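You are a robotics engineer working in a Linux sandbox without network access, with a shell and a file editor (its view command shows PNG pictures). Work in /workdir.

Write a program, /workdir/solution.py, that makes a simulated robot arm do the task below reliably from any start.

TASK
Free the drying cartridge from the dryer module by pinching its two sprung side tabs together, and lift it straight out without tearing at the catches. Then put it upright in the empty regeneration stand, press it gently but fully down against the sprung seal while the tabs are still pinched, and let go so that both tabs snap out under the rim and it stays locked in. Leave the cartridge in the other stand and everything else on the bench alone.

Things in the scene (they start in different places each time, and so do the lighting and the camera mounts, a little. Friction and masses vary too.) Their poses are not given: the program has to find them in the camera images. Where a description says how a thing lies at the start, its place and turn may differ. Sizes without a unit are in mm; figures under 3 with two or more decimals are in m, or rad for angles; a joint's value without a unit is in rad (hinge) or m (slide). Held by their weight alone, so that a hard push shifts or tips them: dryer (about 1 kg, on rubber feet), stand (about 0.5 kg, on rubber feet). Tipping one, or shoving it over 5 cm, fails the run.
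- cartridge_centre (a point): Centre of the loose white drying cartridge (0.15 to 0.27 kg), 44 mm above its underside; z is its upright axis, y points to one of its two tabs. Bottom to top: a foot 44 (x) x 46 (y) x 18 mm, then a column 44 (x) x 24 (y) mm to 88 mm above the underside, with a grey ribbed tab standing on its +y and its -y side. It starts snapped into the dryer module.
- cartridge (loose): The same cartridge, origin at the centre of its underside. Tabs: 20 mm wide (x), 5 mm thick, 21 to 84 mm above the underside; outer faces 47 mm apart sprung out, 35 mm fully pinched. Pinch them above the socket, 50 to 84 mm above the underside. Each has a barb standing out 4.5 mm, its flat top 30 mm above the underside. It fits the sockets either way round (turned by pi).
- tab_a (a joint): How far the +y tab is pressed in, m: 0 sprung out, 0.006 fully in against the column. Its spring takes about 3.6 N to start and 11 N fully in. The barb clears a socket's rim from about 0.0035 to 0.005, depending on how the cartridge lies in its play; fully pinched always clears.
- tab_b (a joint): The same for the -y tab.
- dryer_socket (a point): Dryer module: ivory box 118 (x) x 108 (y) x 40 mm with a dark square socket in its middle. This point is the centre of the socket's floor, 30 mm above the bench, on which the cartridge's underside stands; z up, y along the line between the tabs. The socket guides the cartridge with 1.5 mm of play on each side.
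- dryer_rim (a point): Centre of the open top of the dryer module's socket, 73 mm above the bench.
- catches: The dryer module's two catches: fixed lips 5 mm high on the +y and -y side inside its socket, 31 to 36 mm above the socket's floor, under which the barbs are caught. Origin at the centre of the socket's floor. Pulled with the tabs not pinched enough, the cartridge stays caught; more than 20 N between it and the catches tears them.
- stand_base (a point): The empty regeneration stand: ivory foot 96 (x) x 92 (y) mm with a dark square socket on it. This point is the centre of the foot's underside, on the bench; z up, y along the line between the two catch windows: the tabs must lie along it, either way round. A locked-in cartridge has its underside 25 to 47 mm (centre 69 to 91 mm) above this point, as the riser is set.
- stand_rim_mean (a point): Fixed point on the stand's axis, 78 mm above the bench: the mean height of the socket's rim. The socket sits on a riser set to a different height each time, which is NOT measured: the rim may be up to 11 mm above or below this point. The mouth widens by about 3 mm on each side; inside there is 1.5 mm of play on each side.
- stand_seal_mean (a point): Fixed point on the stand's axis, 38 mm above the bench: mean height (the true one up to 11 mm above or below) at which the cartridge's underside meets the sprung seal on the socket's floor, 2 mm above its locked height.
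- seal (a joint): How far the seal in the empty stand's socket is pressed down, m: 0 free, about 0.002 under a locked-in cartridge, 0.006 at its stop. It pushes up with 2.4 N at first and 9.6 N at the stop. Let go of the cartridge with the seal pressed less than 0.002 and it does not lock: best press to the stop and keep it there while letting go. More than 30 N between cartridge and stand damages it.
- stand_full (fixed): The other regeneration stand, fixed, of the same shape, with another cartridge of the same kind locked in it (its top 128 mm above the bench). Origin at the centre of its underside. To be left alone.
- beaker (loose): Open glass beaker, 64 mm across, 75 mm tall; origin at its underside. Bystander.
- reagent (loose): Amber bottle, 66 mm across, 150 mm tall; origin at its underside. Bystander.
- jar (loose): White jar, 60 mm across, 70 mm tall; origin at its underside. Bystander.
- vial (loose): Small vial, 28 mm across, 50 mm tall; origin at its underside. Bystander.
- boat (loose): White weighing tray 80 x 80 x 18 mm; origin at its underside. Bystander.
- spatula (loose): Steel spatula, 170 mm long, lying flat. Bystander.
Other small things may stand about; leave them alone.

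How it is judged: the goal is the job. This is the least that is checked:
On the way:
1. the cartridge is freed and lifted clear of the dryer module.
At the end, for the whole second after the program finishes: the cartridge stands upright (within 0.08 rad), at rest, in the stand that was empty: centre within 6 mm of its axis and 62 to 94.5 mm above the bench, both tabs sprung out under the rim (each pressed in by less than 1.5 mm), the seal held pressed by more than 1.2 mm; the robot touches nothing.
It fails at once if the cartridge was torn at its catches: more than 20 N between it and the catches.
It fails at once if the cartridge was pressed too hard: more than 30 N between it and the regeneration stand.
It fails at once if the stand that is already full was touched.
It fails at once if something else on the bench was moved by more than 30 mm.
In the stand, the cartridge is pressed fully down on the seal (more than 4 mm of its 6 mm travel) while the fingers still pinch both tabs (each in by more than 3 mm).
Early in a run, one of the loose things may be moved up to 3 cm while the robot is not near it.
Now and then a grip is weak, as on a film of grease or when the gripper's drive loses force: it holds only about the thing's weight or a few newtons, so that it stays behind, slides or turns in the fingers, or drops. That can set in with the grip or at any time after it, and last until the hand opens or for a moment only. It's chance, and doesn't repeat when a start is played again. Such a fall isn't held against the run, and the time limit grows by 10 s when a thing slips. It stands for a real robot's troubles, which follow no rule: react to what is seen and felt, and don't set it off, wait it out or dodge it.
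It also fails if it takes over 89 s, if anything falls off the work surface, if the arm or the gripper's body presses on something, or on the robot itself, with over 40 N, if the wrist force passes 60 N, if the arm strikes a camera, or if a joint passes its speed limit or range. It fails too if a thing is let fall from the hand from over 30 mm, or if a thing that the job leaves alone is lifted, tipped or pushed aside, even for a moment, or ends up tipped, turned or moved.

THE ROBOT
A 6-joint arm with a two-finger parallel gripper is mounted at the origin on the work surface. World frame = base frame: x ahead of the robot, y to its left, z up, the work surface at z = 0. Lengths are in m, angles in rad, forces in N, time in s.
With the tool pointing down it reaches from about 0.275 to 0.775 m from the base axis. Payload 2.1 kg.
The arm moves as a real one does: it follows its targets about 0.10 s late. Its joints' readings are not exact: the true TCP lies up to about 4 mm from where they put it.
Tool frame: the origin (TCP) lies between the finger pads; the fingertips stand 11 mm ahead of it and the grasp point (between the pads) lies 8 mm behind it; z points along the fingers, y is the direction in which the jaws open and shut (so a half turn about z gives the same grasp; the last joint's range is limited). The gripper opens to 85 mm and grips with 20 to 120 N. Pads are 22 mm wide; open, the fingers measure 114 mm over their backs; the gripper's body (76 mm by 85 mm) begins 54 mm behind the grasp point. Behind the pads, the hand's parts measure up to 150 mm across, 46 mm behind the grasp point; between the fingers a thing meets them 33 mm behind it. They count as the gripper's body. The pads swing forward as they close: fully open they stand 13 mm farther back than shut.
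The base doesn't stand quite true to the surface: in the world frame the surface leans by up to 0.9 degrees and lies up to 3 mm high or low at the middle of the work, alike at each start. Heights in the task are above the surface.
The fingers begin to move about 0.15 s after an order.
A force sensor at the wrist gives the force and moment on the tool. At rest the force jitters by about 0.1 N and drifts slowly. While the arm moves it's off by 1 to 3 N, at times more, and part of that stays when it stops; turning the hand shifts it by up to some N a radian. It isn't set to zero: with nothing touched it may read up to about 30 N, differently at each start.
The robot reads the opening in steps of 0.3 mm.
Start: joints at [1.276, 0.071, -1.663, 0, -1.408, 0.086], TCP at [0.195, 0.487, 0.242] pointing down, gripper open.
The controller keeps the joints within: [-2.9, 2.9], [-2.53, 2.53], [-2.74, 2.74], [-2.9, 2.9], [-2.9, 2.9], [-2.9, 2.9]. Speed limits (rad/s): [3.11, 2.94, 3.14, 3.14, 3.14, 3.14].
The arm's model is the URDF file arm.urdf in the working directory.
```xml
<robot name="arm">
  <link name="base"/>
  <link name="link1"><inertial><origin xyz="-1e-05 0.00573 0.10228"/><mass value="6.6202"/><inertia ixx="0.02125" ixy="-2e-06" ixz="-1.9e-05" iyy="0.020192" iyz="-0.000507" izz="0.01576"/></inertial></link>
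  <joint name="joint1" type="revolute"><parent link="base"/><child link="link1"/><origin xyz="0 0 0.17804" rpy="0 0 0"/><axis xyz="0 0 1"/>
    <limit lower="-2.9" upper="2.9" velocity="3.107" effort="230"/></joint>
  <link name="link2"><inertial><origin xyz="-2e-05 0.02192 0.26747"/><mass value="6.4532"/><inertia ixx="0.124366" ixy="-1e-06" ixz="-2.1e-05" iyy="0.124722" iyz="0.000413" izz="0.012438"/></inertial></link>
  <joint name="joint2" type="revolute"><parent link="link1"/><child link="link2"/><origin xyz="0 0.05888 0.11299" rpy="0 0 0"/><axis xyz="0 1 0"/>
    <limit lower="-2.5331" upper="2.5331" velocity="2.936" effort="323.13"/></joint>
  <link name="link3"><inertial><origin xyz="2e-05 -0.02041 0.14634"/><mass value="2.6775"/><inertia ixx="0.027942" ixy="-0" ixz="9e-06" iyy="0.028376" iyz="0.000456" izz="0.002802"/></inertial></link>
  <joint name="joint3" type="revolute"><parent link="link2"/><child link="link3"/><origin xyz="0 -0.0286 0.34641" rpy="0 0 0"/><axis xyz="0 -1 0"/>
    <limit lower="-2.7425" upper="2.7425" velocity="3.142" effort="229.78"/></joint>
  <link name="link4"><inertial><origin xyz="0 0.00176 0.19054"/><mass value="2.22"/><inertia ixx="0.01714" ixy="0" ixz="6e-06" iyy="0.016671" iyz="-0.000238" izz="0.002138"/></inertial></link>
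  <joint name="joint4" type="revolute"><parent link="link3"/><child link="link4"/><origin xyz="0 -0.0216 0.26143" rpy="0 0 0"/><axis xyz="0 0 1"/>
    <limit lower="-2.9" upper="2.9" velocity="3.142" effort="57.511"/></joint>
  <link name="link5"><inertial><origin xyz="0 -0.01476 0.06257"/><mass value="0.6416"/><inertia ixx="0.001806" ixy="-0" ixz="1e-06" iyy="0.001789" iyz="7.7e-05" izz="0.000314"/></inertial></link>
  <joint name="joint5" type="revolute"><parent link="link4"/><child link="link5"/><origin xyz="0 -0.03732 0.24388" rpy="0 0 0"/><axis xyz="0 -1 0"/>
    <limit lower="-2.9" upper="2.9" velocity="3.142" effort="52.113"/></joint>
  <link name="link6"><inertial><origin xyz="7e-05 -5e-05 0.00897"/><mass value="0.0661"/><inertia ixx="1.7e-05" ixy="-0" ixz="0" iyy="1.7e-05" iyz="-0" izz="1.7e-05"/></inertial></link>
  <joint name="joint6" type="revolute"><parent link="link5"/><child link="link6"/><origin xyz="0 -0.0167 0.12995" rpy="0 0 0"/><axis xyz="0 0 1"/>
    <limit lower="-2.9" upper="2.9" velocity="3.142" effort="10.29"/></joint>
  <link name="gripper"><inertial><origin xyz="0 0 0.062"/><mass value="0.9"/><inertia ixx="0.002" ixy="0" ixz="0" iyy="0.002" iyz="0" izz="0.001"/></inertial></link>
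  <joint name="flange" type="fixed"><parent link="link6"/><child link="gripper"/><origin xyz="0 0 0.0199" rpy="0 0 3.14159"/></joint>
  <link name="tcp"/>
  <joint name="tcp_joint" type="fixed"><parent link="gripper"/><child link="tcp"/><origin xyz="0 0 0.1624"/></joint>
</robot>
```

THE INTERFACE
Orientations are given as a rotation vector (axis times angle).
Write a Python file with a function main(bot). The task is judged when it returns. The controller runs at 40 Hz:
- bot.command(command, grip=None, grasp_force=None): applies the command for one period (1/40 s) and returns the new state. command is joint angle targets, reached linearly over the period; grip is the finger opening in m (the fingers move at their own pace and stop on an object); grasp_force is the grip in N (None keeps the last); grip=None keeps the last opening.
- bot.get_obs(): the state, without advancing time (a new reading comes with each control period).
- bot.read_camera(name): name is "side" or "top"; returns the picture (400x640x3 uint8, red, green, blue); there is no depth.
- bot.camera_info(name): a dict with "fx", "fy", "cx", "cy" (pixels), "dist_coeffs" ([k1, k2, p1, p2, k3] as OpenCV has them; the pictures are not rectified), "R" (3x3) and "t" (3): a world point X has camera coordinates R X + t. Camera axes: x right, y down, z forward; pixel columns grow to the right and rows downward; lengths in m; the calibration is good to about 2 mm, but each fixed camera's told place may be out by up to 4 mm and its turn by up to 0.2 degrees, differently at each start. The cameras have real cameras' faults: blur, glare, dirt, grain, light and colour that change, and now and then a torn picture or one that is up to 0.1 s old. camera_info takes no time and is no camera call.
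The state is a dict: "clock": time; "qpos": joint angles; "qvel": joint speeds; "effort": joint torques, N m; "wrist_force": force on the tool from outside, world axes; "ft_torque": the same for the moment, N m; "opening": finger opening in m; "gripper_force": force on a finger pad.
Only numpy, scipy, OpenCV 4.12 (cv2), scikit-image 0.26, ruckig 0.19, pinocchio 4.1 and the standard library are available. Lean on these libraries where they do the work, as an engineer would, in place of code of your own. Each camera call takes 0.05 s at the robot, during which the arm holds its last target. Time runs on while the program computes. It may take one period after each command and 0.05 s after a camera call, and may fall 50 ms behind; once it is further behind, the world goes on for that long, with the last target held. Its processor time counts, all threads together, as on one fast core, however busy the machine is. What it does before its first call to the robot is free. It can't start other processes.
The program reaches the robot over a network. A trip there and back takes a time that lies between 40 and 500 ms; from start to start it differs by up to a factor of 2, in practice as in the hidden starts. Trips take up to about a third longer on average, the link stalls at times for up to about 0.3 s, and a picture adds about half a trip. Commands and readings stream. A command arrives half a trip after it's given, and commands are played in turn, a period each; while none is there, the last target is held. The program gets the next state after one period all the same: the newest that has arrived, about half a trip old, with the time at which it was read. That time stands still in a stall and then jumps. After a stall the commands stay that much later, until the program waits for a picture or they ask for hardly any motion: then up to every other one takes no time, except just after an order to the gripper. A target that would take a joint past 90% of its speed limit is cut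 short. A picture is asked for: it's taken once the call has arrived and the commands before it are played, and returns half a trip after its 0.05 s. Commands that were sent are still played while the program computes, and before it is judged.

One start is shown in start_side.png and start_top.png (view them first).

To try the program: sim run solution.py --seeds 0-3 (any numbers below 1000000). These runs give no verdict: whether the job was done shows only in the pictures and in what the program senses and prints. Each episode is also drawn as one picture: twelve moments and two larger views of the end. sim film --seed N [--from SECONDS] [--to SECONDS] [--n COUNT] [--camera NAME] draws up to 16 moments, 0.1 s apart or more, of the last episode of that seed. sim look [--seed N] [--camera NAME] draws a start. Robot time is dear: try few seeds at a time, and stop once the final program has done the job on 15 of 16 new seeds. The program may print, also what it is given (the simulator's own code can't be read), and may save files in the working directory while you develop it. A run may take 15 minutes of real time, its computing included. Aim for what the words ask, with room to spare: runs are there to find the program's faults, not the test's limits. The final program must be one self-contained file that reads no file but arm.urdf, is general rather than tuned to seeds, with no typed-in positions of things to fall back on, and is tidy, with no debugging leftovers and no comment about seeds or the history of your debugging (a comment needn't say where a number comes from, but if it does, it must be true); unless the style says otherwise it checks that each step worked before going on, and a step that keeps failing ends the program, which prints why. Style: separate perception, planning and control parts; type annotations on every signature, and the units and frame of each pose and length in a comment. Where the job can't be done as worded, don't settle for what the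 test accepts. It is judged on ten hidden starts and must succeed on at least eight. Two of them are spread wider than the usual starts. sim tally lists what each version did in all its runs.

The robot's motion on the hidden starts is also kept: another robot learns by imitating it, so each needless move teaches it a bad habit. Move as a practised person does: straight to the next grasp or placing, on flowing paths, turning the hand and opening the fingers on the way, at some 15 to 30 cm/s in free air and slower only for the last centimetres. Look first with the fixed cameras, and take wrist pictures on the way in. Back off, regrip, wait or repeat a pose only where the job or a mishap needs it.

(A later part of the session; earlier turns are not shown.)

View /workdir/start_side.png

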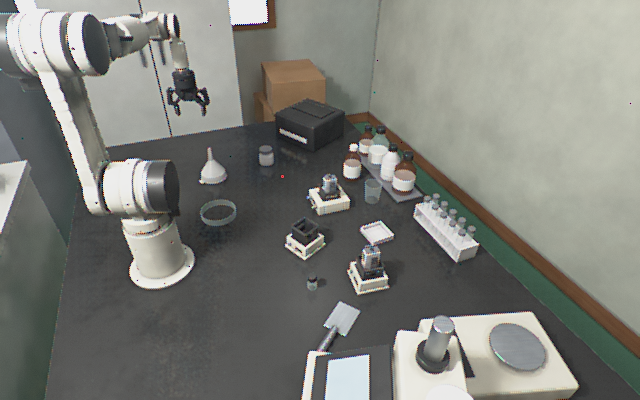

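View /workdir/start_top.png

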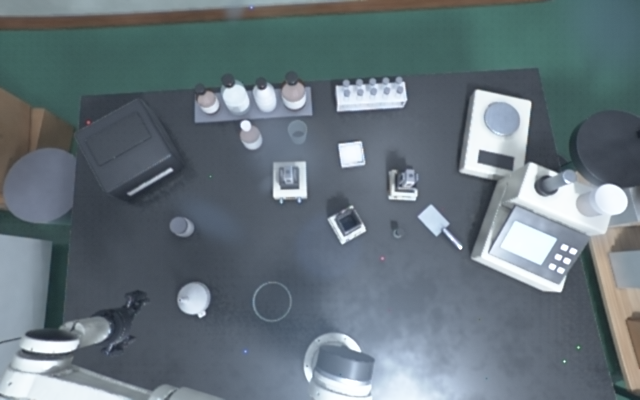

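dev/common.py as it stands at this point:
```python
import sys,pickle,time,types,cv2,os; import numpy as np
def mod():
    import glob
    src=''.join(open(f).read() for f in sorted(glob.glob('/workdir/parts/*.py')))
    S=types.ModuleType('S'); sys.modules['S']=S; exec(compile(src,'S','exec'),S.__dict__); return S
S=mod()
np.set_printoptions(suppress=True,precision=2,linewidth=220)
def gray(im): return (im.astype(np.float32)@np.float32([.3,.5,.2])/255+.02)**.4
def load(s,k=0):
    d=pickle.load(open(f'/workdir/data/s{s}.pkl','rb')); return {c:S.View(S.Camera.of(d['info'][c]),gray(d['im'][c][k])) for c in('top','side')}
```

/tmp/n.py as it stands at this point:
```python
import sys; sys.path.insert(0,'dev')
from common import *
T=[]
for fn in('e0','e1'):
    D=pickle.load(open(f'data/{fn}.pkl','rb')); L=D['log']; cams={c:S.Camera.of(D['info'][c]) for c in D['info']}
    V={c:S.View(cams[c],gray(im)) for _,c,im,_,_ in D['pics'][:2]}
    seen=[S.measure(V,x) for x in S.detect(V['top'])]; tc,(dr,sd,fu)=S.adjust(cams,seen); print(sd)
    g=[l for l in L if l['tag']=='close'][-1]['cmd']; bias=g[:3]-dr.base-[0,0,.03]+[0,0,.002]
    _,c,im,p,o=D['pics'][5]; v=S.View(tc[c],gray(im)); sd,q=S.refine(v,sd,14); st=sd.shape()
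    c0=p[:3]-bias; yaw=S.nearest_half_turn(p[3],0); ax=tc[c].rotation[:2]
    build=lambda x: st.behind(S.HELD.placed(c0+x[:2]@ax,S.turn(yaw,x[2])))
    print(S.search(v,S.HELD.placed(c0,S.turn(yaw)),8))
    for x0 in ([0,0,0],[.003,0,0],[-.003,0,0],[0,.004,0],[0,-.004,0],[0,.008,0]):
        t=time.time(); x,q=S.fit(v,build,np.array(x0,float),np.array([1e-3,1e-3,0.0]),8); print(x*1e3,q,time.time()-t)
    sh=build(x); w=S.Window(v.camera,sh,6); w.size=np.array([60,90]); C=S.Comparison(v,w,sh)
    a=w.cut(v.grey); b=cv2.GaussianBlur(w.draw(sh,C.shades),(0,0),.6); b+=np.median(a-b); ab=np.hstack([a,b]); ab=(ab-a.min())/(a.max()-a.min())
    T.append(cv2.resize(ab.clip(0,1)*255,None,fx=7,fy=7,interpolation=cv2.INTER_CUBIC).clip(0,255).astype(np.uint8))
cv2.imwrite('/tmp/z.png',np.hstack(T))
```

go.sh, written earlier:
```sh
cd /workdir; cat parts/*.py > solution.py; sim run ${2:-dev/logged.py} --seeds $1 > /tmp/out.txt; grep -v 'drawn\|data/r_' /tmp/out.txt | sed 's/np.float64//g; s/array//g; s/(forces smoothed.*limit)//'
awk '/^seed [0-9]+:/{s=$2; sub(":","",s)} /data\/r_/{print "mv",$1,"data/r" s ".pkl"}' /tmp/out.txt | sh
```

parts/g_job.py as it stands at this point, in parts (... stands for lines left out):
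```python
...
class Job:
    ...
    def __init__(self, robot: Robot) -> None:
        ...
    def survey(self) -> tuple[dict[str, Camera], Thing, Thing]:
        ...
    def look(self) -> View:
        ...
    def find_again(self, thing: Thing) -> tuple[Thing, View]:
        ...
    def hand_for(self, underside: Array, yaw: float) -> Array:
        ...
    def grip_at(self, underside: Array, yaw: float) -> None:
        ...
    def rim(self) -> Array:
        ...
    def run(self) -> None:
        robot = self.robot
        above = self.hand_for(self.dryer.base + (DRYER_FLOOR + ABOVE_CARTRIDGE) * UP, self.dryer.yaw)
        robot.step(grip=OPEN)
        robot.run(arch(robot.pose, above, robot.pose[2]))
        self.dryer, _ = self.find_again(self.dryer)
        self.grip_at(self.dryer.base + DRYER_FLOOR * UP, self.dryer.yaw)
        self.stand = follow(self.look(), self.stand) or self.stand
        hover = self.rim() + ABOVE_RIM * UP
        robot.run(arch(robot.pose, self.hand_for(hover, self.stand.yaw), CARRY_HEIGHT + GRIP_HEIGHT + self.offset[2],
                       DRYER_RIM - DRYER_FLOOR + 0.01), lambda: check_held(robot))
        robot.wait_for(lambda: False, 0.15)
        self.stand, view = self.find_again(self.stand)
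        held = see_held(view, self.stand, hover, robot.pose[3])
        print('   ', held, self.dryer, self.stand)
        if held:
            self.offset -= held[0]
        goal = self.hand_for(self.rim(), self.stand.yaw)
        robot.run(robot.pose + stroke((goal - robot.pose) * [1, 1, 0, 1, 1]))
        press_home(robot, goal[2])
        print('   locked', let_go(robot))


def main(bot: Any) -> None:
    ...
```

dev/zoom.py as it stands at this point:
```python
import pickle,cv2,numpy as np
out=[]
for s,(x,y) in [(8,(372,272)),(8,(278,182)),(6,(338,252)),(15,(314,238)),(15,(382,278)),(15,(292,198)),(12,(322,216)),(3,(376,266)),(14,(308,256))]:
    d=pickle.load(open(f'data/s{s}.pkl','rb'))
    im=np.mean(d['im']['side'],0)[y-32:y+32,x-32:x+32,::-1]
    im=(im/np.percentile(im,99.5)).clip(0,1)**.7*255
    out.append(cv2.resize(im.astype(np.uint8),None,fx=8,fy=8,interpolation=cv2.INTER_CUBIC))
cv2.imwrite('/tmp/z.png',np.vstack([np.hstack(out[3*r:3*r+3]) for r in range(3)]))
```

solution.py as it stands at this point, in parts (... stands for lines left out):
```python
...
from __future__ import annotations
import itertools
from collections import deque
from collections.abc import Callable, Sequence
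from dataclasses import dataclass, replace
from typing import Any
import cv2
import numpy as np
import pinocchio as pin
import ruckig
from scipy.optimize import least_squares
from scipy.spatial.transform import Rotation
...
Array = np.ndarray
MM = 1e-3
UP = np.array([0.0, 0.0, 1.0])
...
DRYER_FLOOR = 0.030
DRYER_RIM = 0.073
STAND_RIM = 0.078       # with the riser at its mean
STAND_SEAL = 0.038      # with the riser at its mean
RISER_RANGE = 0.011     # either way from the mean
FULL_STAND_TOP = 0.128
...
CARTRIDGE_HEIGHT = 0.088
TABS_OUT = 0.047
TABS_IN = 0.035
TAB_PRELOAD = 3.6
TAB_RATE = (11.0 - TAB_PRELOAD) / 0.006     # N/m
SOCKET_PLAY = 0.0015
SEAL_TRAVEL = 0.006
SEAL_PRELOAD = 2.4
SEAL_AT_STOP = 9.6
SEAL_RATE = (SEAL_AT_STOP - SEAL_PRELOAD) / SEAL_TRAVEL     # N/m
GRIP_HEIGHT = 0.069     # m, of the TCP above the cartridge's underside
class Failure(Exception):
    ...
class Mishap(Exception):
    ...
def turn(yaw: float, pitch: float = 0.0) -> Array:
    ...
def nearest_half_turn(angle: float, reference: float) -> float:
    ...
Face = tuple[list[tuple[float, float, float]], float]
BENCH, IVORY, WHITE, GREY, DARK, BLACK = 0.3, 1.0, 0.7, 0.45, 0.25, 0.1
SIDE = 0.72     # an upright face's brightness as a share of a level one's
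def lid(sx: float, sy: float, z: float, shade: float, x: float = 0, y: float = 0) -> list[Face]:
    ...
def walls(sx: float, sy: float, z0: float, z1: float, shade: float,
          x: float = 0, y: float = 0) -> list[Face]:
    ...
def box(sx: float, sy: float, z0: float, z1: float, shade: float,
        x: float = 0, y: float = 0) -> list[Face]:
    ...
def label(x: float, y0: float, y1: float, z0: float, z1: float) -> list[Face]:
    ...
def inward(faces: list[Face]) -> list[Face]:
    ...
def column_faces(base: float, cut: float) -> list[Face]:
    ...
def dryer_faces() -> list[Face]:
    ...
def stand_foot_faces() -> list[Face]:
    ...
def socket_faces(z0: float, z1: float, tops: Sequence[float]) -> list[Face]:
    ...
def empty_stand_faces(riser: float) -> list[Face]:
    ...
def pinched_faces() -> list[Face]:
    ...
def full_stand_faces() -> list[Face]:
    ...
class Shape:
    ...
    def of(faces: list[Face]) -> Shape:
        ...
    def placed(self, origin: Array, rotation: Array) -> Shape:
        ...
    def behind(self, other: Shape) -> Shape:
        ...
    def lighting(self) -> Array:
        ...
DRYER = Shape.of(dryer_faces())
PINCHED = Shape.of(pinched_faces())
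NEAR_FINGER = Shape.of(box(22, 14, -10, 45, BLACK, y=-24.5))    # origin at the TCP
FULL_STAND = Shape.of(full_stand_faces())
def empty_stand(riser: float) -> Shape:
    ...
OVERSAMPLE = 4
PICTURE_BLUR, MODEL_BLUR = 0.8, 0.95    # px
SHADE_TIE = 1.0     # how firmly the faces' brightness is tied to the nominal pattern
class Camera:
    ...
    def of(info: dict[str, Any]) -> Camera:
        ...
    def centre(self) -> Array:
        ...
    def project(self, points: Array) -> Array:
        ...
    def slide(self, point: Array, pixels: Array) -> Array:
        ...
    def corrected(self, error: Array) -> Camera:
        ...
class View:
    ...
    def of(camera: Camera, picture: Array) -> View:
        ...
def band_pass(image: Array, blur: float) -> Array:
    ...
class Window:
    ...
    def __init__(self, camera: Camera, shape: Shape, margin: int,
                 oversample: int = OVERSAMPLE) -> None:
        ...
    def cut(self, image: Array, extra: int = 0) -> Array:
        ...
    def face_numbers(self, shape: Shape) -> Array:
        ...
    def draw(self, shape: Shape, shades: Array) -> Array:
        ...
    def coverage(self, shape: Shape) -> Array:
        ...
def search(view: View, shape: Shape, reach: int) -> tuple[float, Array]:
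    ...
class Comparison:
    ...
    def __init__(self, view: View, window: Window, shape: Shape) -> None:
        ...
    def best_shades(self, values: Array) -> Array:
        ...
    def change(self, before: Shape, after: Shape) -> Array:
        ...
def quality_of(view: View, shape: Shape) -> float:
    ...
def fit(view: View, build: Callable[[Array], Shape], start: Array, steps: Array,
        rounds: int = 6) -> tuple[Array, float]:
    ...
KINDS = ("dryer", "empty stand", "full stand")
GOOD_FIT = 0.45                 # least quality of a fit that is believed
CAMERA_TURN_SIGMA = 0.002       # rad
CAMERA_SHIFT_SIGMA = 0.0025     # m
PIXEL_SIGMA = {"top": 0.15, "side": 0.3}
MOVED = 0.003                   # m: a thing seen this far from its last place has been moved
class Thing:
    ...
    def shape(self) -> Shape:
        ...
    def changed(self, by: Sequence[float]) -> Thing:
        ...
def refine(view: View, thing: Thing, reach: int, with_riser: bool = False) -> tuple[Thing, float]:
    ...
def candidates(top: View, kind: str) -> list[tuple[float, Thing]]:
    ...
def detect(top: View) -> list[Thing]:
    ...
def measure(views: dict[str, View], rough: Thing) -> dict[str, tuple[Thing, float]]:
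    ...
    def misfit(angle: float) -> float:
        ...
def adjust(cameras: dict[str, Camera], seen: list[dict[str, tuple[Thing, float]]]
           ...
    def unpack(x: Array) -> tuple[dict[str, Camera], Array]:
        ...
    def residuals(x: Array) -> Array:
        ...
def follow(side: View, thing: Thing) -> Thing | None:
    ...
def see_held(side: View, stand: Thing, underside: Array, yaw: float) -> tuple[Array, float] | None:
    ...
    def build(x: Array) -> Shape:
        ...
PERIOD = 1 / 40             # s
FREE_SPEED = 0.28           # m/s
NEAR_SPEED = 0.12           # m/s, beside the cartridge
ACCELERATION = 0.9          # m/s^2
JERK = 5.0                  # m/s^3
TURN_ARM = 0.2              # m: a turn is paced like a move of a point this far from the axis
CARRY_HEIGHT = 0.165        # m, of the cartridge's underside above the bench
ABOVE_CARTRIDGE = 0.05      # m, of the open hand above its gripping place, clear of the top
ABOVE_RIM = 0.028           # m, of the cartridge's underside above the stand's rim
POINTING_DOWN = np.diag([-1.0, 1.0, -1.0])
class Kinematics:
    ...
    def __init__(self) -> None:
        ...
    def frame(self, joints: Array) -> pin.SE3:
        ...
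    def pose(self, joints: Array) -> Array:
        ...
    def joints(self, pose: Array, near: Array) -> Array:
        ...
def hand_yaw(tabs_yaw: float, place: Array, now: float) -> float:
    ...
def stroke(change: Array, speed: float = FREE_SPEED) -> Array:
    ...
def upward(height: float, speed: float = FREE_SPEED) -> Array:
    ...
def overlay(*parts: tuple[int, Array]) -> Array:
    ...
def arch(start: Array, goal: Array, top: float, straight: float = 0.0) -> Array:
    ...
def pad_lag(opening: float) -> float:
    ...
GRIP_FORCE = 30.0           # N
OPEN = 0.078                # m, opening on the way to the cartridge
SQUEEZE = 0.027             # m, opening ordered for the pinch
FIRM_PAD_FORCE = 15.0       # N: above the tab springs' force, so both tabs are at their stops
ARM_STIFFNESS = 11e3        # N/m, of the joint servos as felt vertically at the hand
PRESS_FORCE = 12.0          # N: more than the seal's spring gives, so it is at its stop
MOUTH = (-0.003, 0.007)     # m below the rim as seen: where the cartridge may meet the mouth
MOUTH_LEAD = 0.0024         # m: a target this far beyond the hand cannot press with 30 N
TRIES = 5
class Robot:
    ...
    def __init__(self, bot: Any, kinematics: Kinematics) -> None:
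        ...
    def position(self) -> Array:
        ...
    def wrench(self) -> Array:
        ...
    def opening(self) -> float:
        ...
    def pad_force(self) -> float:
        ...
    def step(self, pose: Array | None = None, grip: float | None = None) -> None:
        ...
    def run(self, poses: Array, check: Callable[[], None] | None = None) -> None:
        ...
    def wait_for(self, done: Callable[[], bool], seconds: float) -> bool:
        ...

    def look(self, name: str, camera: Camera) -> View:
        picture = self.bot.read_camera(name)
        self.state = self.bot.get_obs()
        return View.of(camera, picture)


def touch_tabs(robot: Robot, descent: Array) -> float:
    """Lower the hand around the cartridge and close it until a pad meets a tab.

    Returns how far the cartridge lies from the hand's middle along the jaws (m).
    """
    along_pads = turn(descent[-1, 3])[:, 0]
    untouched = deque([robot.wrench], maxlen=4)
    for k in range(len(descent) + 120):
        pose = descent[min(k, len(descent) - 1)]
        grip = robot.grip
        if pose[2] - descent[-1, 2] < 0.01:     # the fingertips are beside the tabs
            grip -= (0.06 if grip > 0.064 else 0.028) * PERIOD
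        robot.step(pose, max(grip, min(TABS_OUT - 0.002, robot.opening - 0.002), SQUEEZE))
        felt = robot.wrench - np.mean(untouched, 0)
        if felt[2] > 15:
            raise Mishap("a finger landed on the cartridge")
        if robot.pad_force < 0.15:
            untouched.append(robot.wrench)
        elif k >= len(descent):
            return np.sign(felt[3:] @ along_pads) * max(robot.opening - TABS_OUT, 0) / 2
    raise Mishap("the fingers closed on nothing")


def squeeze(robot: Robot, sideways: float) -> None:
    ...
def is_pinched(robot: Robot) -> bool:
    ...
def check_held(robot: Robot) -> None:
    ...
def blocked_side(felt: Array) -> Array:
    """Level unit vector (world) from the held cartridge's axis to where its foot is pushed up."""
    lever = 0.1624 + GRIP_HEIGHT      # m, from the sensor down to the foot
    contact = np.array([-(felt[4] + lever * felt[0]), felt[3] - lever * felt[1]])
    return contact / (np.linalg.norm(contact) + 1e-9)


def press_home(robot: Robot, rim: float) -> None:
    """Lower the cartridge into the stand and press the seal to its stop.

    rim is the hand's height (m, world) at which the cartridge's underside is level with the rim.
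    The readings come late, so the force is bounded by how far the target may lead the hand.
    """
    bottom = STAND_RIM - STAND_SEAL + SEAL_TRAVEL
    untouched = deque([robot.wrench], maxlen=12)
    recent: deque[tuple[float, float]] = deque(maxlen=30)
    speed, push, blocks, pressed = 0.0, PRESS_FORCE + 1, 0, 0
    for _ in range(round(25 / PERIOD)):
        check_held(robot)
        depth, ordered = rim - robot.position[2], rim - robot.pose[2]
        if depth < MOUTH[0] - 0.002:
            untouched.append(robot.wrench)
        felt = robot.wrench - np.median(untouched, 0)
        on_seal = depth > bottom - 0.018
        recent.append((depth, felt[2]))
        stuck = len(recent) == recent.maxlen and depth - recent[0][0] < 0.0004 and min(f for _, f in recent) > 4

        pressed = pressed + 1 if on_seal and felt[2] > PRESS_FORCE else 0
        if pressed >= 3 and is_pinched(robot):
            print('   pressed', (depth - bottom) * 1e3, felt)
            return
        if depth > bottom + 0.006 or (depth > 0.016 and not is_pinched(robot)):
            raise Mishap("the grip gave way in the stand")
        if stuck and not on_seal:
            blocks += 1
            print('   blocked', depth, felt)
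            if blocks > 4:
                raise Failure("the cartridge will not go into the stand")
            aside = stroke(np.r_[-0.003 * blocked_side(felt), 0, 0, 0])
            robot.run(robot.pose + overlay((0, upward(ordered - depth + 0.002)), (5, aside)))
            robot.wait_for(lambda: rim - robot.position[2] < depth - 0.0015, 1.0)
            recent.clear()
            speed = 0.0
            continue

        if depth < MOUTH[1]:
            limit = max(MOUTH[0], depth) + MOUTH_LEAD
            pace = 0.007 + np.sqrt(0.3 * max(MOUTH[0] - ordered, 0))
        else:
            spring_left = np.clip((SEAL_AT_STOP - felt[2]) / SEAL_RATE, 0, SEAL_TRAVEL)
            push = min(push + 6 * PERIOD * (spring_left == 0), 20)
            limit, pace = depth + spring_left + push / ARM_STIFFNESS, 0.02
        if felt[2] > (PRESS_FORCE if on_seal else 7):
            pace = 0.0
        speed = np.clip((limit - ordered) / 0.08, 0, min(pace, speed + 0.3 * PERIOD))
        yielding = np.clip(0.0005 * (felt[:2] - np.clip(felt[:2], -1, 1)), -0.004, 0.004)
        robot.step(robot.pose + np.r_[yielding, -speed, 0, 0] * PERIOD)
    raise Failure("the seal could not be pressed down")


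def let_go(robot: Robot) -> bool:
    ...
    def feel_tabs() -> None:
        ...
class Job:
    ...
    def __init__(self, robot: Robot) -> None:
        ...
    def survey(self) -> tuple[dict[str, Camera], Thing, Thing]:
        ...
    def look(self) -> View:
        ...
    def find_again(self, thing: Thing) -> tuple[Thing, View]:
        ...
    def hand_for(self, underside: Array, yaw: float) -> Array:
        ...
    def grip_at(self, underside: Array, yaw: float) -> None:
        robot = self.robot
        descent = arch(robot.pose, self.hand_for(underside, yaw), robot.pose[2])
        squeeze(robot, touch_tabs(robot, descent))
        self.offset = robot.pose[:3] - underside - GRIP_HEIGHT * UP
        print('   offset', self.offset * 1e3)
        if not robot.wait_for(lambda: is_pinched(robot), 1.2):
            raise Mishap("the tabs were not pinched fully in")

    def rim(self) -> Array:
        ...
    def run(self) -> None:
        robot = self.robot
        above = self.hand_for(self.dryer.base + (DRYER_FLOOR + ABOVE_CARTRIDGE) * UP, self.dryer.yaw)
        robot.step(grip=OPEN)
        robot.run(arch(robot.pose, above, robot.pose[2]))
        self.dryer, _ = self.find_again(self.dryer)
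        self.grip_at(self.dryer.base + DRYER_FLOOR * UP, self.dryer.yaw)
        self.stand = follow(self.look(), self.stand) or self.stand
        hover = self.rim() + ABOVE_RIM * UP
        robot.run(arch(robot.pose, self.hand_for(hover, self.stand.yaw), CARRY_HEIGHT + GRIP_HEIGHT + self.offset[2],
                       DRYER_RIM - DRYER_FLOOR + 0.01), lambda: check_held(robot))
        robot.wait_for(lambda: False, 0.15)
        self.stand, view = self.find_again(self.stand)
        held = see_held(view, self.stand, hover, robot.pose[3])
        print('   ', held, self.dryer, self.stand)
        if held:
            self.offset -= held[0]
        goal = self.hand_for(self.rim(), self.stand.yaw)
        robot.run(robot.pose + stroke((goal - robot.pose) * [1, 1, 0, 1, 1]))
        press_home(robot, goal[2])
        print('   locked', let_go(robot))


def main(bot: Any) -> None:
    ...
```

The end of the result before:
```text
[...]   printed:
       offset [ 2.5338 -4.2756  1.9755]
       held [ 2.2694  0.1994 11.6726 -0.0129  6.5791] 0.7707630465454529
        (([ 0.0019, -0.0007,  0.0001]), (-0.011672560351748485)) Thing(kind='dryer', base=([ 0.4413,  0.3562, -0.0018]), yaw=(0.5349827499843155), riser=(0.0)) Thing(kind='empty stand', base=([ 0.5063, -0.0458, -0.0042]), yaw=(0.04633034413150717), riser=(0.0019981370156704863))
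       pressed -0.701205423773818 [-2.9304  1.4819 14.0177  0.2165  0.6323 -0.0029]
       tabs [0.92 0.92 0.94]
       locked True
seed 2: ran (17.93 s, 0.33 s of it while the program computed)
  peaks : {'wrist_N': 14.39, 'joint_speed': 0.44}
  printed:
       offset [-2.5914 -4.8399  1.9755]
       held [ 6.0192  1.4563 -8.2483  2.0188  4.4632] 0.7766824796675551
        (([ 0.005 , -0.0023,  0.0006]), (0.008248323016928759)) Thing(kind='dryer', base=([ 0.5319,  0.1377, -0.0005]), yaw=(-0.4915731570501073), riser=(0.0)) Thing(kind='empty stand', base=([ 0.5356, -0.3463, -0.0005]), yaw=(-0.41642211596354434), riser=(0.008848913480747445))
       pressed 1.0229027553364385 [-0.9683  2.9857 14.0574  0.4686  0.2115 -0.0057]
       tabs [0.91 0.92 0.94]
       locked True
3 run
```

```bash
cd /workdir; python3 dev/plot.py data/r2.pkl /tmp/p0.png; ls -t pics | head -3; cp pics/$(ls -t pics | grep '_2.png' | head -1) /tmp/f.png
```

View /tmp/p0.png

```text
film_21_2.png
film_21_1.png
film_21_0.png
```

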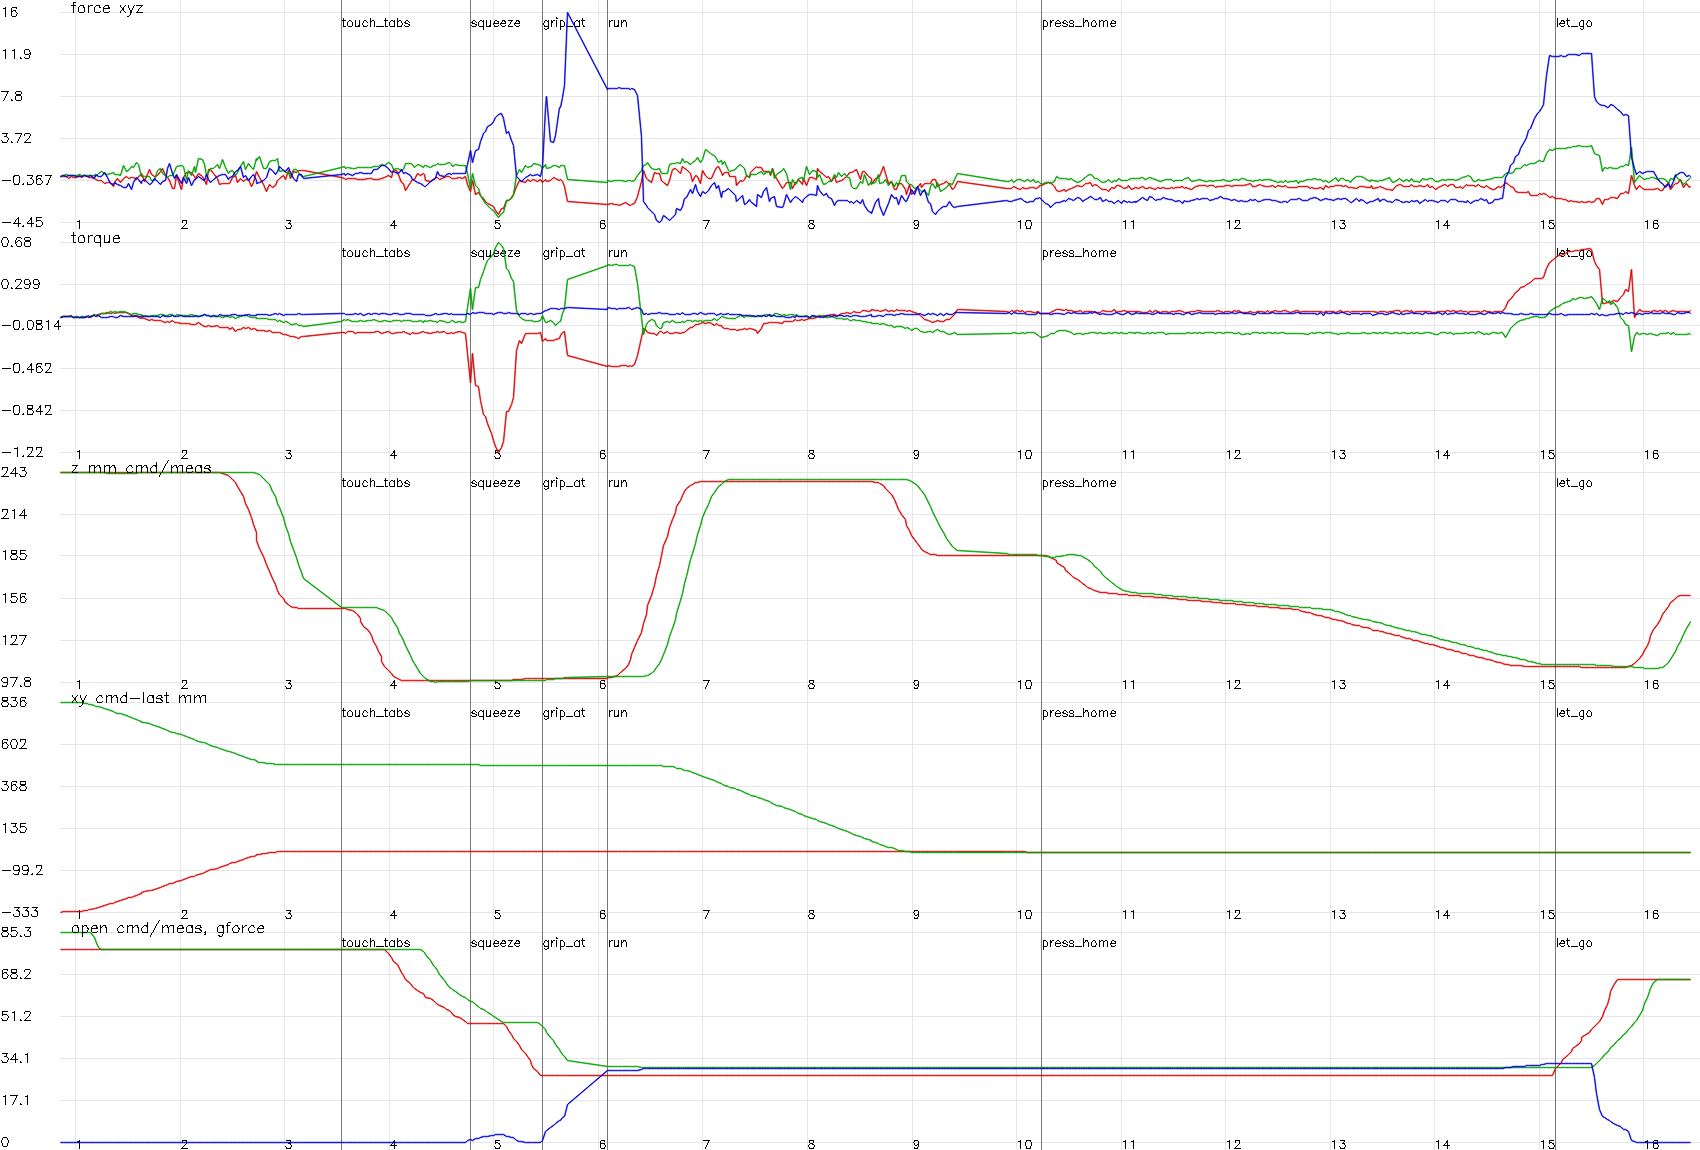

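```bash
cd /workdir; sed -i "s/print('   ', held, self.dryer, self.stand)/print('   ', held, self.stand.riser)/" parts/g_job.py; bash dev/go.sh 3-12
```

```text
seed 3: ran (18.64 s, 0.38 s of it while the program computed)
  peaks : {'wrist_N': 15.71, 'joint_speed': 0.19}
  printed:
       offset [-0.0395  0.4181  1.6604]
       held [  1.2393   2.9075 -55.4964  -2.7835  17.9154] 0.5067877215169416
        (([0.0022, 0.0011, 0.0013]), (0.055496437814220534)) 0.007848599016387013
       pressed 0.11063084186900551 [-2.3599  1.7053 13.3504  0.3601  0.6018  0.0034]
       tabs [0.92 0.94 0.94]
       locked True
seed 4: ran (17.55 s, 0.32 s of it while the program computed)
  peaks : {'wrist_N': 12.89, 'joint_speed': 0.45}
  printed:
       offset [0.8961 1.6185 1.6604]
       held [ -2.5975   0.8513 -11.7698  -5.4102  -0.5263] 0.7592986141840475
        (([-0.0019,  0.0015,  0.0004]), (0.01176983079615718)) 0.013215722151674972
       pressed 0.9332696326422724 [-1.5894  0.409  14.8295  0.154   0.4052 -0.0026]
       tabs [0.92 0.92 0.94]
       locked True
seed 5: ran (18.64 s, 0.33 s of it while the program computed)
  peaks : {'wrist_N': 15.11, 'joint_speed': 0.23}
  printed:
       offset [-0.042  -0.1544  1.6604]
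       held [  1.6735  -1.2872 -23.0541  -2.9025   5.4368] 0.6906229403763828
        (([ 0.0006, -0.0017, -0.0006]), (0.02305405045709429)) 0.004609285127111764
       pressed -1.6270991812613183 [-2.1579  1.3926 14.8463  0.3852  0.3963  0.0041]
       tabs [0.92 0.94 0.95]
       locked True
seed 6: ran (17.06 s, 0.38 s of it while the program computed)
  peaks : {'wrist_N': 18.43, 'joint_speed': 0.27}
  printed:
       offset [-0.0043 -0.0297  1.6604]
       held [ 1.4089  3.4664 22.3424  2.9978 20.4654] 0.7774388776953604
        (([0.0024, 0.0017, 0.0016]), (-0.022342386435854265)) -0.002679147371674395
       pressed -2.036662937760683 [-2.5928  1.1134 20.0311  0.3809  0.5832  0.0127]
       tabs [0.92 0.91 0.93]
       locked True
seed 7: ran (18.33 s, 0.44 s of it while the program computed)
  peaks : {'wrist_N': 12.52, 'joint_speed': 0.21}
  printed:
       offset [0.6768 1.9985 1.6604]
       held [ 1.8785  2.1317 -5.4311 -1.7196 14.8039] 0.7458184582338316
        (([0.0022, 0.0007, 0.0011]), (0.00543111289424526)) 0.010637680337315233
       pressed -0.9458263294919306 [-1.7754  1.9395 14.2037  0.309   0.4067 -0.0049]
       tabs [0.91 0.93 0.93]
       locked True
seed 8: ran (18.16 s, 0.33 s of it while the program computed)
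  peaks : {'wrist_N': 12.27, 'joint_speed': 0.18}
  printed:
       offset [-0.4064  1.1291  1.6604]
       held [  1.7563   2.8105 -33.1292   0.3725  11.2392] 0.8280903989776003
        (([0.0025, 0.0009, 0.0012]), (0.033129185292646746)) 0.0068426398841311825
       pressed 0.7645440300144829 [-1.848   1.9452 14.2766  0.2787  0.3829  0.0019]
       tabs [0.92 0.92 0.94 0.79]
       locked True
seed 9: ran (16.29 s, 0.28 s of it while the program computed)
  peaks : {'wrist_N': 14.62, 'joint_speed': 0.19}
  printed:
       offset [ 1.2944 -3.8481  1.9592]
       held [-2.1072  1.0862  3.2594  2.9978 11.3126] 0.7184275462899501
        (([-0.0011,  0.0017,  0.0005]), (-0.0032593500824278643)) 0.008340340319438621
       pressed -1.69772114871998 [-2.7558  0.4818 12.9008  0.0925  0.6214 -0.0001]
       tabs [0.92 0.92 0.94]
       locked True
seed 10: ran (18.84 s, 0.45 s of it while the program computed)
  peaks : {'wrist_N': 13.14, 'joint_speed': 0.46}
  printed:
       offset [-0.3828 -0.8585  1.6604]
       held [ -1.8011   2.8621 -17.7574   1.6784  13.732 ] 0.6041877961363431
        (([-0.0008,  0.0025,  0.0014]), (0.017757442219415432)) 0.010609967818899025
       pressed 1.0711732365851074 [-1.5092  0.6491 13.0954  0.0308  0.3976 -0.0064]
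       tabs [0.91 0.92 0.94]
       locked True
seed 11: ran (18.89 s, 0.33 s of it while the program computed)
  peaks : {'wrist_N': 14.43, 'joint_speed': 0.44}
  printed:
       offset [0.7743 1.2378 1.6604]
       held [-2.7468  1.3297 37.8925 -2.9383  7.3246] 0.7435076770520073
        (([-0.0019,  0.0018,  0.0007]), (-0.0378925203324331)) 0.004245419632233633
       pressed 0.5929541357004159 [-0.7672 -1.1633 16.7049 -0.2213  0.2814  0.0115]
       tabs [0.91 0.93 0.93]
       locked True
seed 12: ran (17.52 s, 0.27 s of it while the program computed)
  peaks : {'wrist_N': 12.41, 'joint_speed': 0.53}
  printed:
       offset [-0.2074 -0.5094  1.6604]
       held [-6.1533  1.0236 -0.3949 -1.12   10.9774] 0.8682142412031836
        (([-0.0047,  0.0029,  0.0005]), (0.00039489736624231074)) 0.013310749708222644
       pressed 0.417435052870771 [-1.3938  1.3004 12.6486  0.1185  0.3871  0.    ]
       tabs [0.91 0.94 0.77]
       locked True
10 run
```

```bash
cd /workdir; cat > dev/hover.py <<'E'
from common import *
seeds=[int(x) for x in sys.argv[1:]]; T=[]
fit0=S.fit; last={}
def fit1(view,build,start,steps,rounds=6):
    x,q=fit0(view,build,start,steps,rounds); last.update(v=view,sh=build(x)); return x,q
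S.fit=fit1
for s in seeds:
    D=pickle.load(open(f'data/r{s}.pkl','rb')); L=D['log']; cams={c:S.Camera.of(D['info'][c]) for c in('top','side')}
    V={c:S.View.of(cams[c],im) for _,c,im,_,_ in D['pics'][:2]}
    seen=[S.measure(V,x) for x in S.detect(V['top'])]; tc,(dr,sd,fu)=S.adjust(cams,seen)
    g=[l for l in L if l['tag']=='squeeze'][-1]['cmd']; bias=g[:3]-dr.base-[0,0,.03]
    sd=S.follow(S.View.of(tc['side'],D['pics'][3][2]),sd)
    _,c,im,p,o=D['pics'][4]; v=S.View.of(tc[c],im); print(s,S.refine(v,sd,15)[1]); sd=S.follow(v,sd)
    S.see_held(v,sd,p[:3]-bias,p[3]); sh=last['sh']
    w=S.Window(v.camera,sh,6); w.size=np.array([56,96]); C=S.Comparison(v,w,sh)
    a=w.cut(v.grey); b=cv2.GaussianBlur(w.draw(sh,C.shades),(0,0),.6); b+=np.median(a-b); ab=np.hstack([a,b]); ab=(ab-a.min())/(a.max()-a.min())
    T.append(cv2.resize(ab.clip(0,1)*255,None,fx=4.4,fy=4.4,interpolation=cv2.INTER_CUBIC).clip(0,255).astype(np.uint8))
while len(T)%4: T.append(T[0]*0)
cv2.imwrite('/tmp/z.png',np.vstack([np.hstack(T[i:i+4]) for i in range(0,len(T),4)]))
E
export OMP_NUM_THREADS=1 OPENBLAS_NUM_THREADS=1; python3 dev/hover.py 1 2 3 4 5 6 7 8 9 10 11 12
```

View /tmp/z.png

```text
1 0.7165066483860576
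   held [ 2.27  0.2  11.67 -0.01  6.58] 0.7707630465454529
2 0.6952016518176909
   held [ 6.02  1.46 -8.25  2.02  4.46] 0.7766824796675551
3 0.5408910743486675
   held [  1.24   2.91 -55.5   -2.78  17.92] 0.5067877215169416
4 0.6943560860284395
   held [ -2.6    0.85 -11.77  -5.41  -0.53] 0.7592986141840475
5 0.6048222831305579
   held [  1.67  -1.29 -23.05  -2.9    5.44] 0.6906229403763828
6 0.6844310127164768
   held [ 1.41  3.47 22.34  3.   20.47] 0.7774388776953604
7 0.6875894320696094
   held [ 1.88  2.13 -5.43 -1.72 14.8 ] 0.7458184582338316
8 0.6559330571122275
   held [  1.76   2.81 -33.13   0.37  11.24] 0.8280903989776003
9 0.6651719644155196
   held [-2.11  1.09  3.26  3.   11.31] 0.7184275462899501
10 0.7089731062879174
   held [ -1.8    2.86 -17.76   1.68  13.73] 0.6041877961363431
11 0.7084987796658345
   held [-2.75  1.33 37.89 -2.94  7.32] 0.7435076770520073
12 0.678416589737377
   held [-6.15  1.02 -0.39 -1.12 10.98] 0.8682142412031836
```

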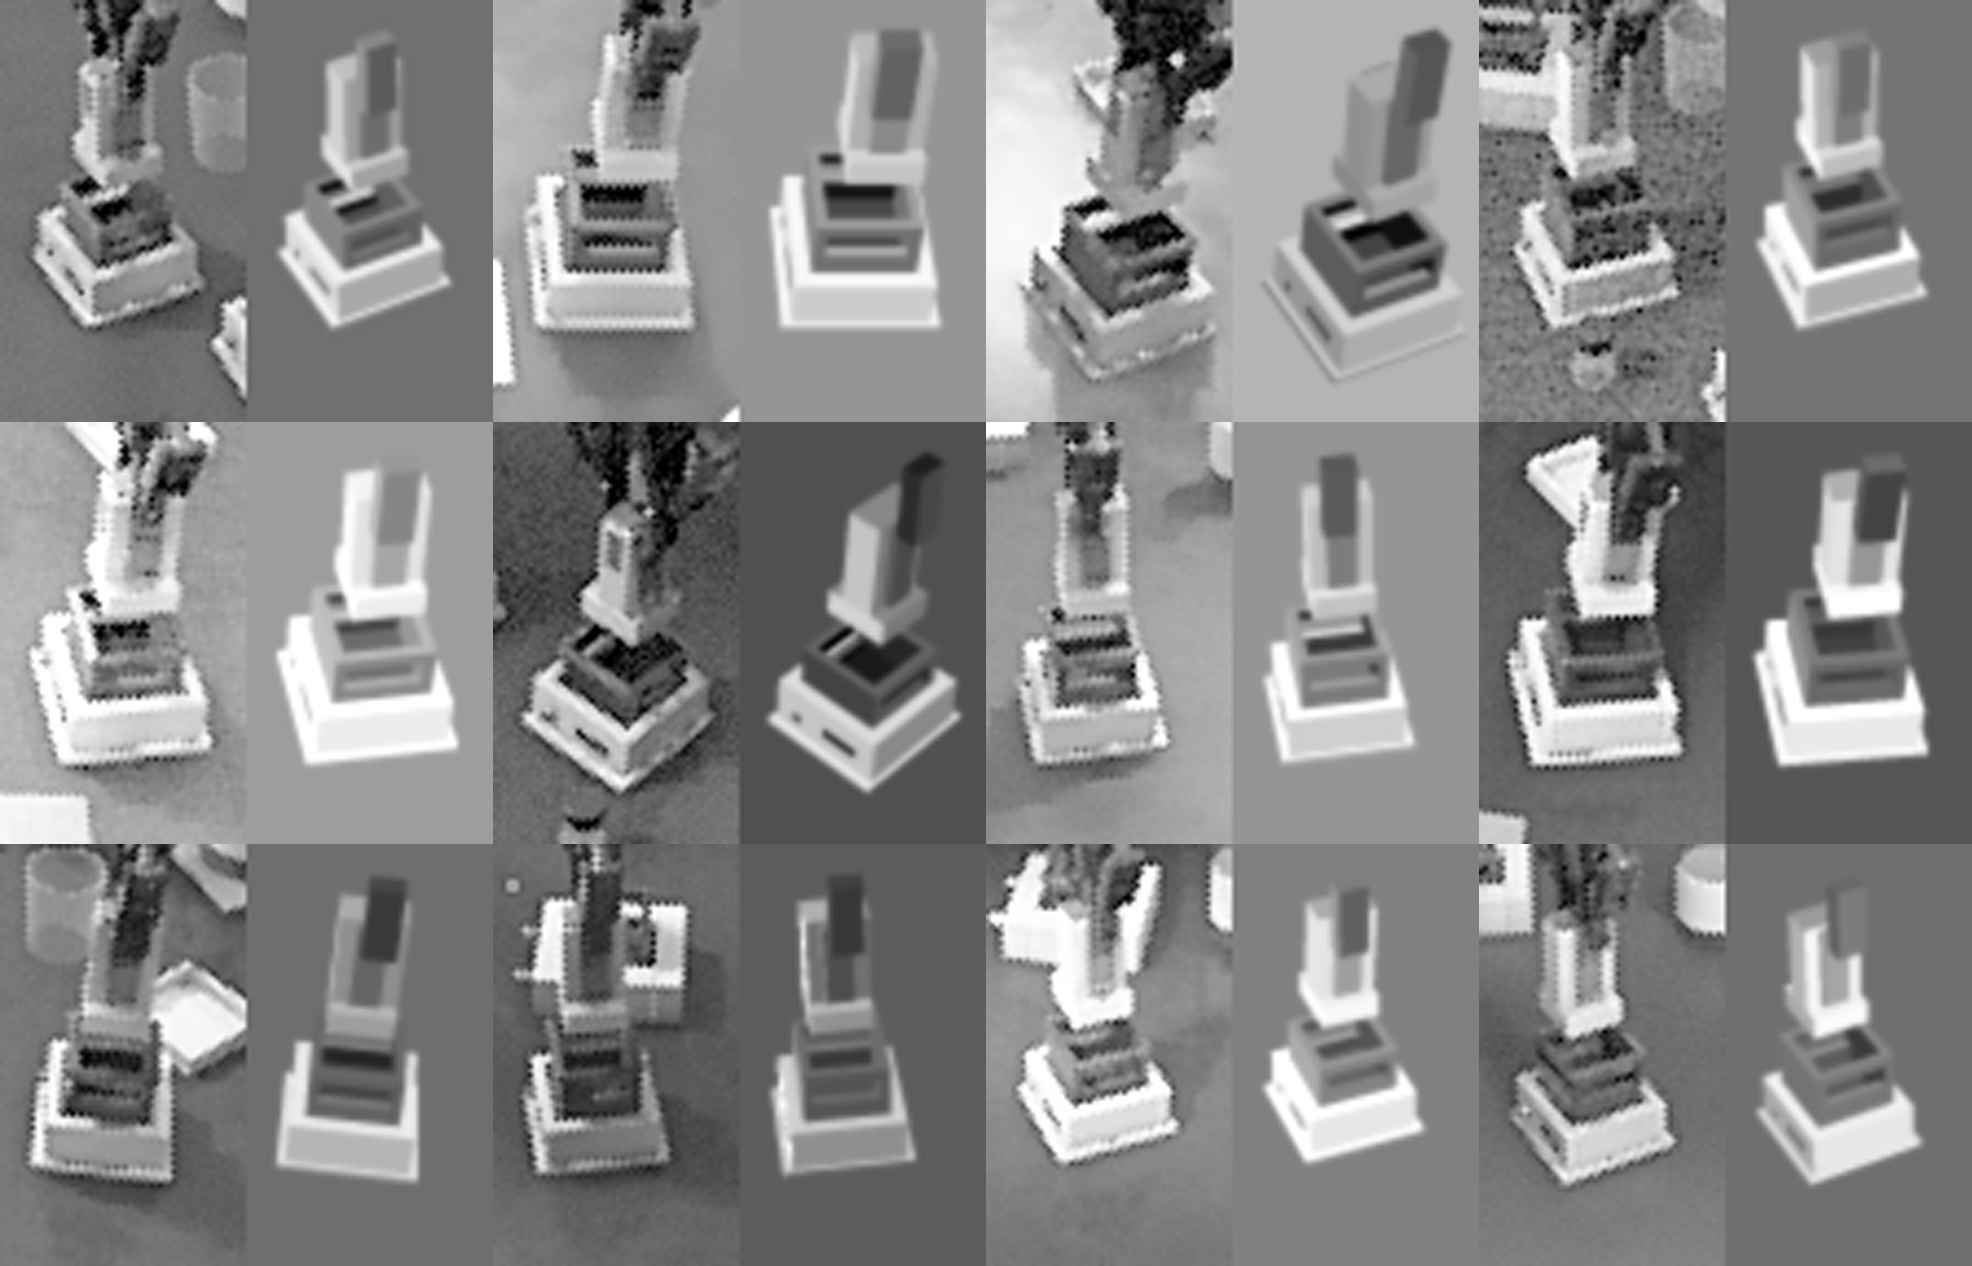

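```bash
cd /workdir; cat > /tmp/n.py <<'E'
import sys; sys.path.insert(0,'dev')
from common import *
for s in range(13):
    D=pickle.load(open(f'data/r{s}.pkl','rb')); L=D['log']
    X=[l for l in L if l['tag']=='press_home']; F=np.array([l['wrist_force'] for l in X]); F-=np.median(F[:20],0); z=np.array([l['tcp'][2] for l in X]); d=(z-z[-1])*1e3
    m=(d>9)&(d<52); k=np.flatnonzero(m)[np.argmax(np.linalg.norm(F[m],axis=1))]
    Q=[l for l in L if l['tag'] in('squeeze','grip_at')]; f0=[l for l in L if l['tag']=='touch_tabs'][-8]['wrist_force']; G=np.array([l['wrist_force'] for l in Q])-f0
    C=[l for l in L if l['tag']=='run' and l['gripper_force']>1][:30]; H=np.array([l['wrist_force'] for l in C])-f0
    print(s,'max F before seal',F[k],'at',round(46-d[k],1),'shift',(X[-1]['cmd']-X[0]['cmd'])[:2]*1e3,'seal stroke',round(d[np.flatnonzero(F[:,2]<1.5)[-1]],1),'| pinch lat %.1f z %.1f..%.1f | lift lat %.1f z %.1f'%(np.linalg.norm(G[:,:2],axis=1).max(),G[:,2].min(),G[:,2].max(),np.linalg.norm(H[12:,:2],axis=1).max(),H[:,2].min()))
def seated(kind,t,base):
    rim=73 if kind=='d' else 78+t.riser*1e3
    own=S.dryer_faces()[:-len(S.column_faces(0,0))]+S.lid(50,50,73,.08) if kind=='d' else S.empty_stand_faces(t.riser*1e3)
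    return S.Shape.of(own+(S.column_faces(base,rim) if base else [])).placed(t.base,S.turn(t.yaw))
for s in range(13):
    D=pickle.load(open(f'data/r{s}.pkl','rb')); cams={c:S.Camera.of(D['info'][c]) for c in('top','side')}
    V={c:S.View.of(cams[c],im) for _,c,im,_,_ in D['pics'][:2]}
    seen=[S.measure(V,x) for x in S.detect(V['top'])]; tc,(dr,sd,fu)=S.adjust(cams,seen)
    v=[None,None]+[S.View.of(tc['side'],p[2]) for p in D['pics'][2:]]; sd=S.follow(v[3],sd); fu=S.replace(fu,riser=.007); line=f'{s:2d}'
    for name,k,t,vv,b0 in(('dryer full','d',dr,v[2],30),('dryer empty','d',dr,v[4],30),('stand empty','s',sd,v[3],38+sd.riser*1e3),('stand full','s',fu,v[3],40)):
        hs=np.arange(-4,27,2); q=np.array([S.quality_of(vv,seated(k,t,b0+h)) for h in hs]); q0=S.quality_of(vv,seated(k,t,0))
        line+=f' | {name} h {hs[q.argmax()]:3d} q {q.max():.2f} gain {q.max()-q0:5.2f}'
    print(line)
E
export OMP_NUM_THREADS=1 OPENBLAS_NUM_THREADS=1; python3 /tmp/n.py
```

```text
0 max F before seal [-0.8  -0.39  0.76] at 35.9 shift [-0.32 -0.02] seal stroke 6.5 | pinch lat 4.2 z -2.6..12.3 | lift lat 3.4 z -5.5
1 max F before seal [ 0.09 -0.26 -0.54] at -5.9 shift [-0.26  0.04] seal stroke 6.5 | pinch lat 5.2 z -0.3..13.7 | lift lat 1.8 z -4.2
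2 max F before seal [-0.44 -0.33 -0.25] at 19.5 shift [-0.    0.13] seal stroke 6.6 | pinch lat 6.5 z -0.8..15.7 | lift lat 2.3 z -4.7
3 max F before seal [1.84 0.96 7.83] at 7.7 shift [0.77 0.07] seal stroke 6.2 | pinch lat 3.3 z 1.3..11.6 | lift lat 2.1 z -5.0
4 max F before seal [ 2.33  2.23 12.46] at 7.3 shift [1.51 0.61] seal stroke 6.3 | pinch lat 3.4 z -1.6..9.8 | lift lat 1.4 z -4.1
5 max F before seal [-2.58 -3.68 12.88] at 7.5 shift [-0.4  -1.93] seal stroke 6.2 | pinch lat 1.3 z -1.9..9.4 | lift lat 1.3 z -3.7
6 max F before seal [ 0.18 -0.03 -0.55] at 26.9 shift [-0.06  0.  ] seal stroke 6.3 | pinch lat 2.3 z -0.5..9.0 | lift lat 0.9 z -4.2
7 max F before seal [-0.12 -0.12 -0.67] at 34.5 shift [-0.01  0.05] seal stroke 6.3 | pinch lat 3.3 z -1.1..9.4 | lift lat 2.8 z -4.0
8 max F before seal [-0.18  4.2  12.32] at 7.4 shift [0.07 1.33] seal stroke 7.7 | pinch lat 2.3 z -0.9..12.3 | lift lat 1.8 z -4.3
9 max F before seal [ 0.01 -0.45  0.24] at 12.0 shift [-0.24  0.  ] seal stroke 6.6 | pinch lat 5.1 z 0.0..16.5 | lift lat 1.5 z -4.6
10 max F before seal [-0.81  3.06 12.13] at 7.7 shift [0.14 2.81] seal stroke 6.9 | pinch lat 3.3 z -1.9..13.6 | lift lat 1.5 z -3.9
11 max F before seal [-0.21  1.33  5.42] at 7.4 shift [0.35 0.63] seal stroke 6.5 | pinch lat 3.1 z -2.1..11.3 | lift lat 2.8 z -4.0
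12 max F before seal [-0.09  2.41  1.36] at 21.4 shift [-0.01  0.38] seal stroke 6.5 | pinch lat 2.7 z -1.6..13.2 | lift lat 1.6 z -4.3
 0 | dryer full h  -2 q 0.70 gain -0.01 | dryer empty h  -4 q 0.55 gain -0.03 | stand empty h   2 q 0.68 gain -0.18 | stand full h  -2 q 0.83 gain  0.07
 1 | dryer full h  -4 q 0.72 gain  0.01 | dryer empty h  -4 q 0.65 gain  0.02 | stand empty h  -4 q 0.71 gain -0.16 | stand full h  -4 q 0.73 gain -0.02
 2 | dryer full h  -4 q 0.65 gain -0.03 | dryer empty h   0 q 0.51 gain  0.01 | stand empty h  -4 q 0.71 gain -0.17 | stand full h  -2 q 0.63 gain  0.08
 3 | dryer full h  -4 q 0.63 gain -0.00 | dryer empty h  -4 q 0.55 gain  0.05 | stand empty h  -2 q 0.44 gain -0.30 | stand full h   0 q 0.61 gain  0.09
 4 | dryer full h  -4 q 0.80 gain  0.06 | dryer empty h  12 q 0.55 gain -0.04 | stand empty h  -4 q 0.78 gain -0.09 | stand full h  -2 q 0.82 gain  0.08
 5 | dryer full h   0 q 0.67 gain  0.03 | dryer empty h  -4 q 0.58 gain -0.01 | stand empty h  10 q 0.64 gain -0.20 | stand full h  -2 q 0.73 gain  0.10
 6 | dryer full h  -2 q 0.83 gain  0.03 | dryer empty h  -4 q 0.75 gain -0.03 | stand empty h   4 q 0.78 gain -0.07 | stand full h   0 q 0.79 gain  0.12
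 7 | dryer full h  -2 q 0.81 gain -0.00 | dryer empty h  -4 q 0.72 gain -0.02 | stand empty h   0 q 0.65 gain -0.13 | stand full h  -2 q 0.64 gain  0.10
 8 | dryer full h  -2 q 0.85 gain  0.07 | dryer empty h  -4 q 0.83 gain  0.01 | stand empty h  -4 q 0.90 gain -0.03 | stand full h   0 q 0.84 gain  0.13
 9 | dryer full h  -4 q 0.72 gain  0.02 | dryer empty h  -4 q 0.69 gain  0.01 | stand empty h  -4 q 0.63 gain -0.11 | stand full h  -2 q 0.73 gain  0.05
10 | dryer full h  -4 q 0.80 gain  0.00 | dryer empty h   4 q 0.52 gain  0.01 | stand empty h  14 q 0.66 gain -0.16 | stand full h  -4 q 0.72 gain  0.02
11 | dryer full h   0 q 0.84 gain  0.12 | dryer empty h  -4 q 0.40 gain -0.04 | stand empty h  -4 q 0.85 gain -0.07 | stand full h  -4 q 0.74 gain  0.05
12 | dryer full h  -2 q 0.84 gain  0.08 | dryer empty h  -4 q 0.81 gain -0.03 | stand empty h  -4 q 0.86 gain -0.03 | stand full h  -2 q 0.81 gain  0.14
```

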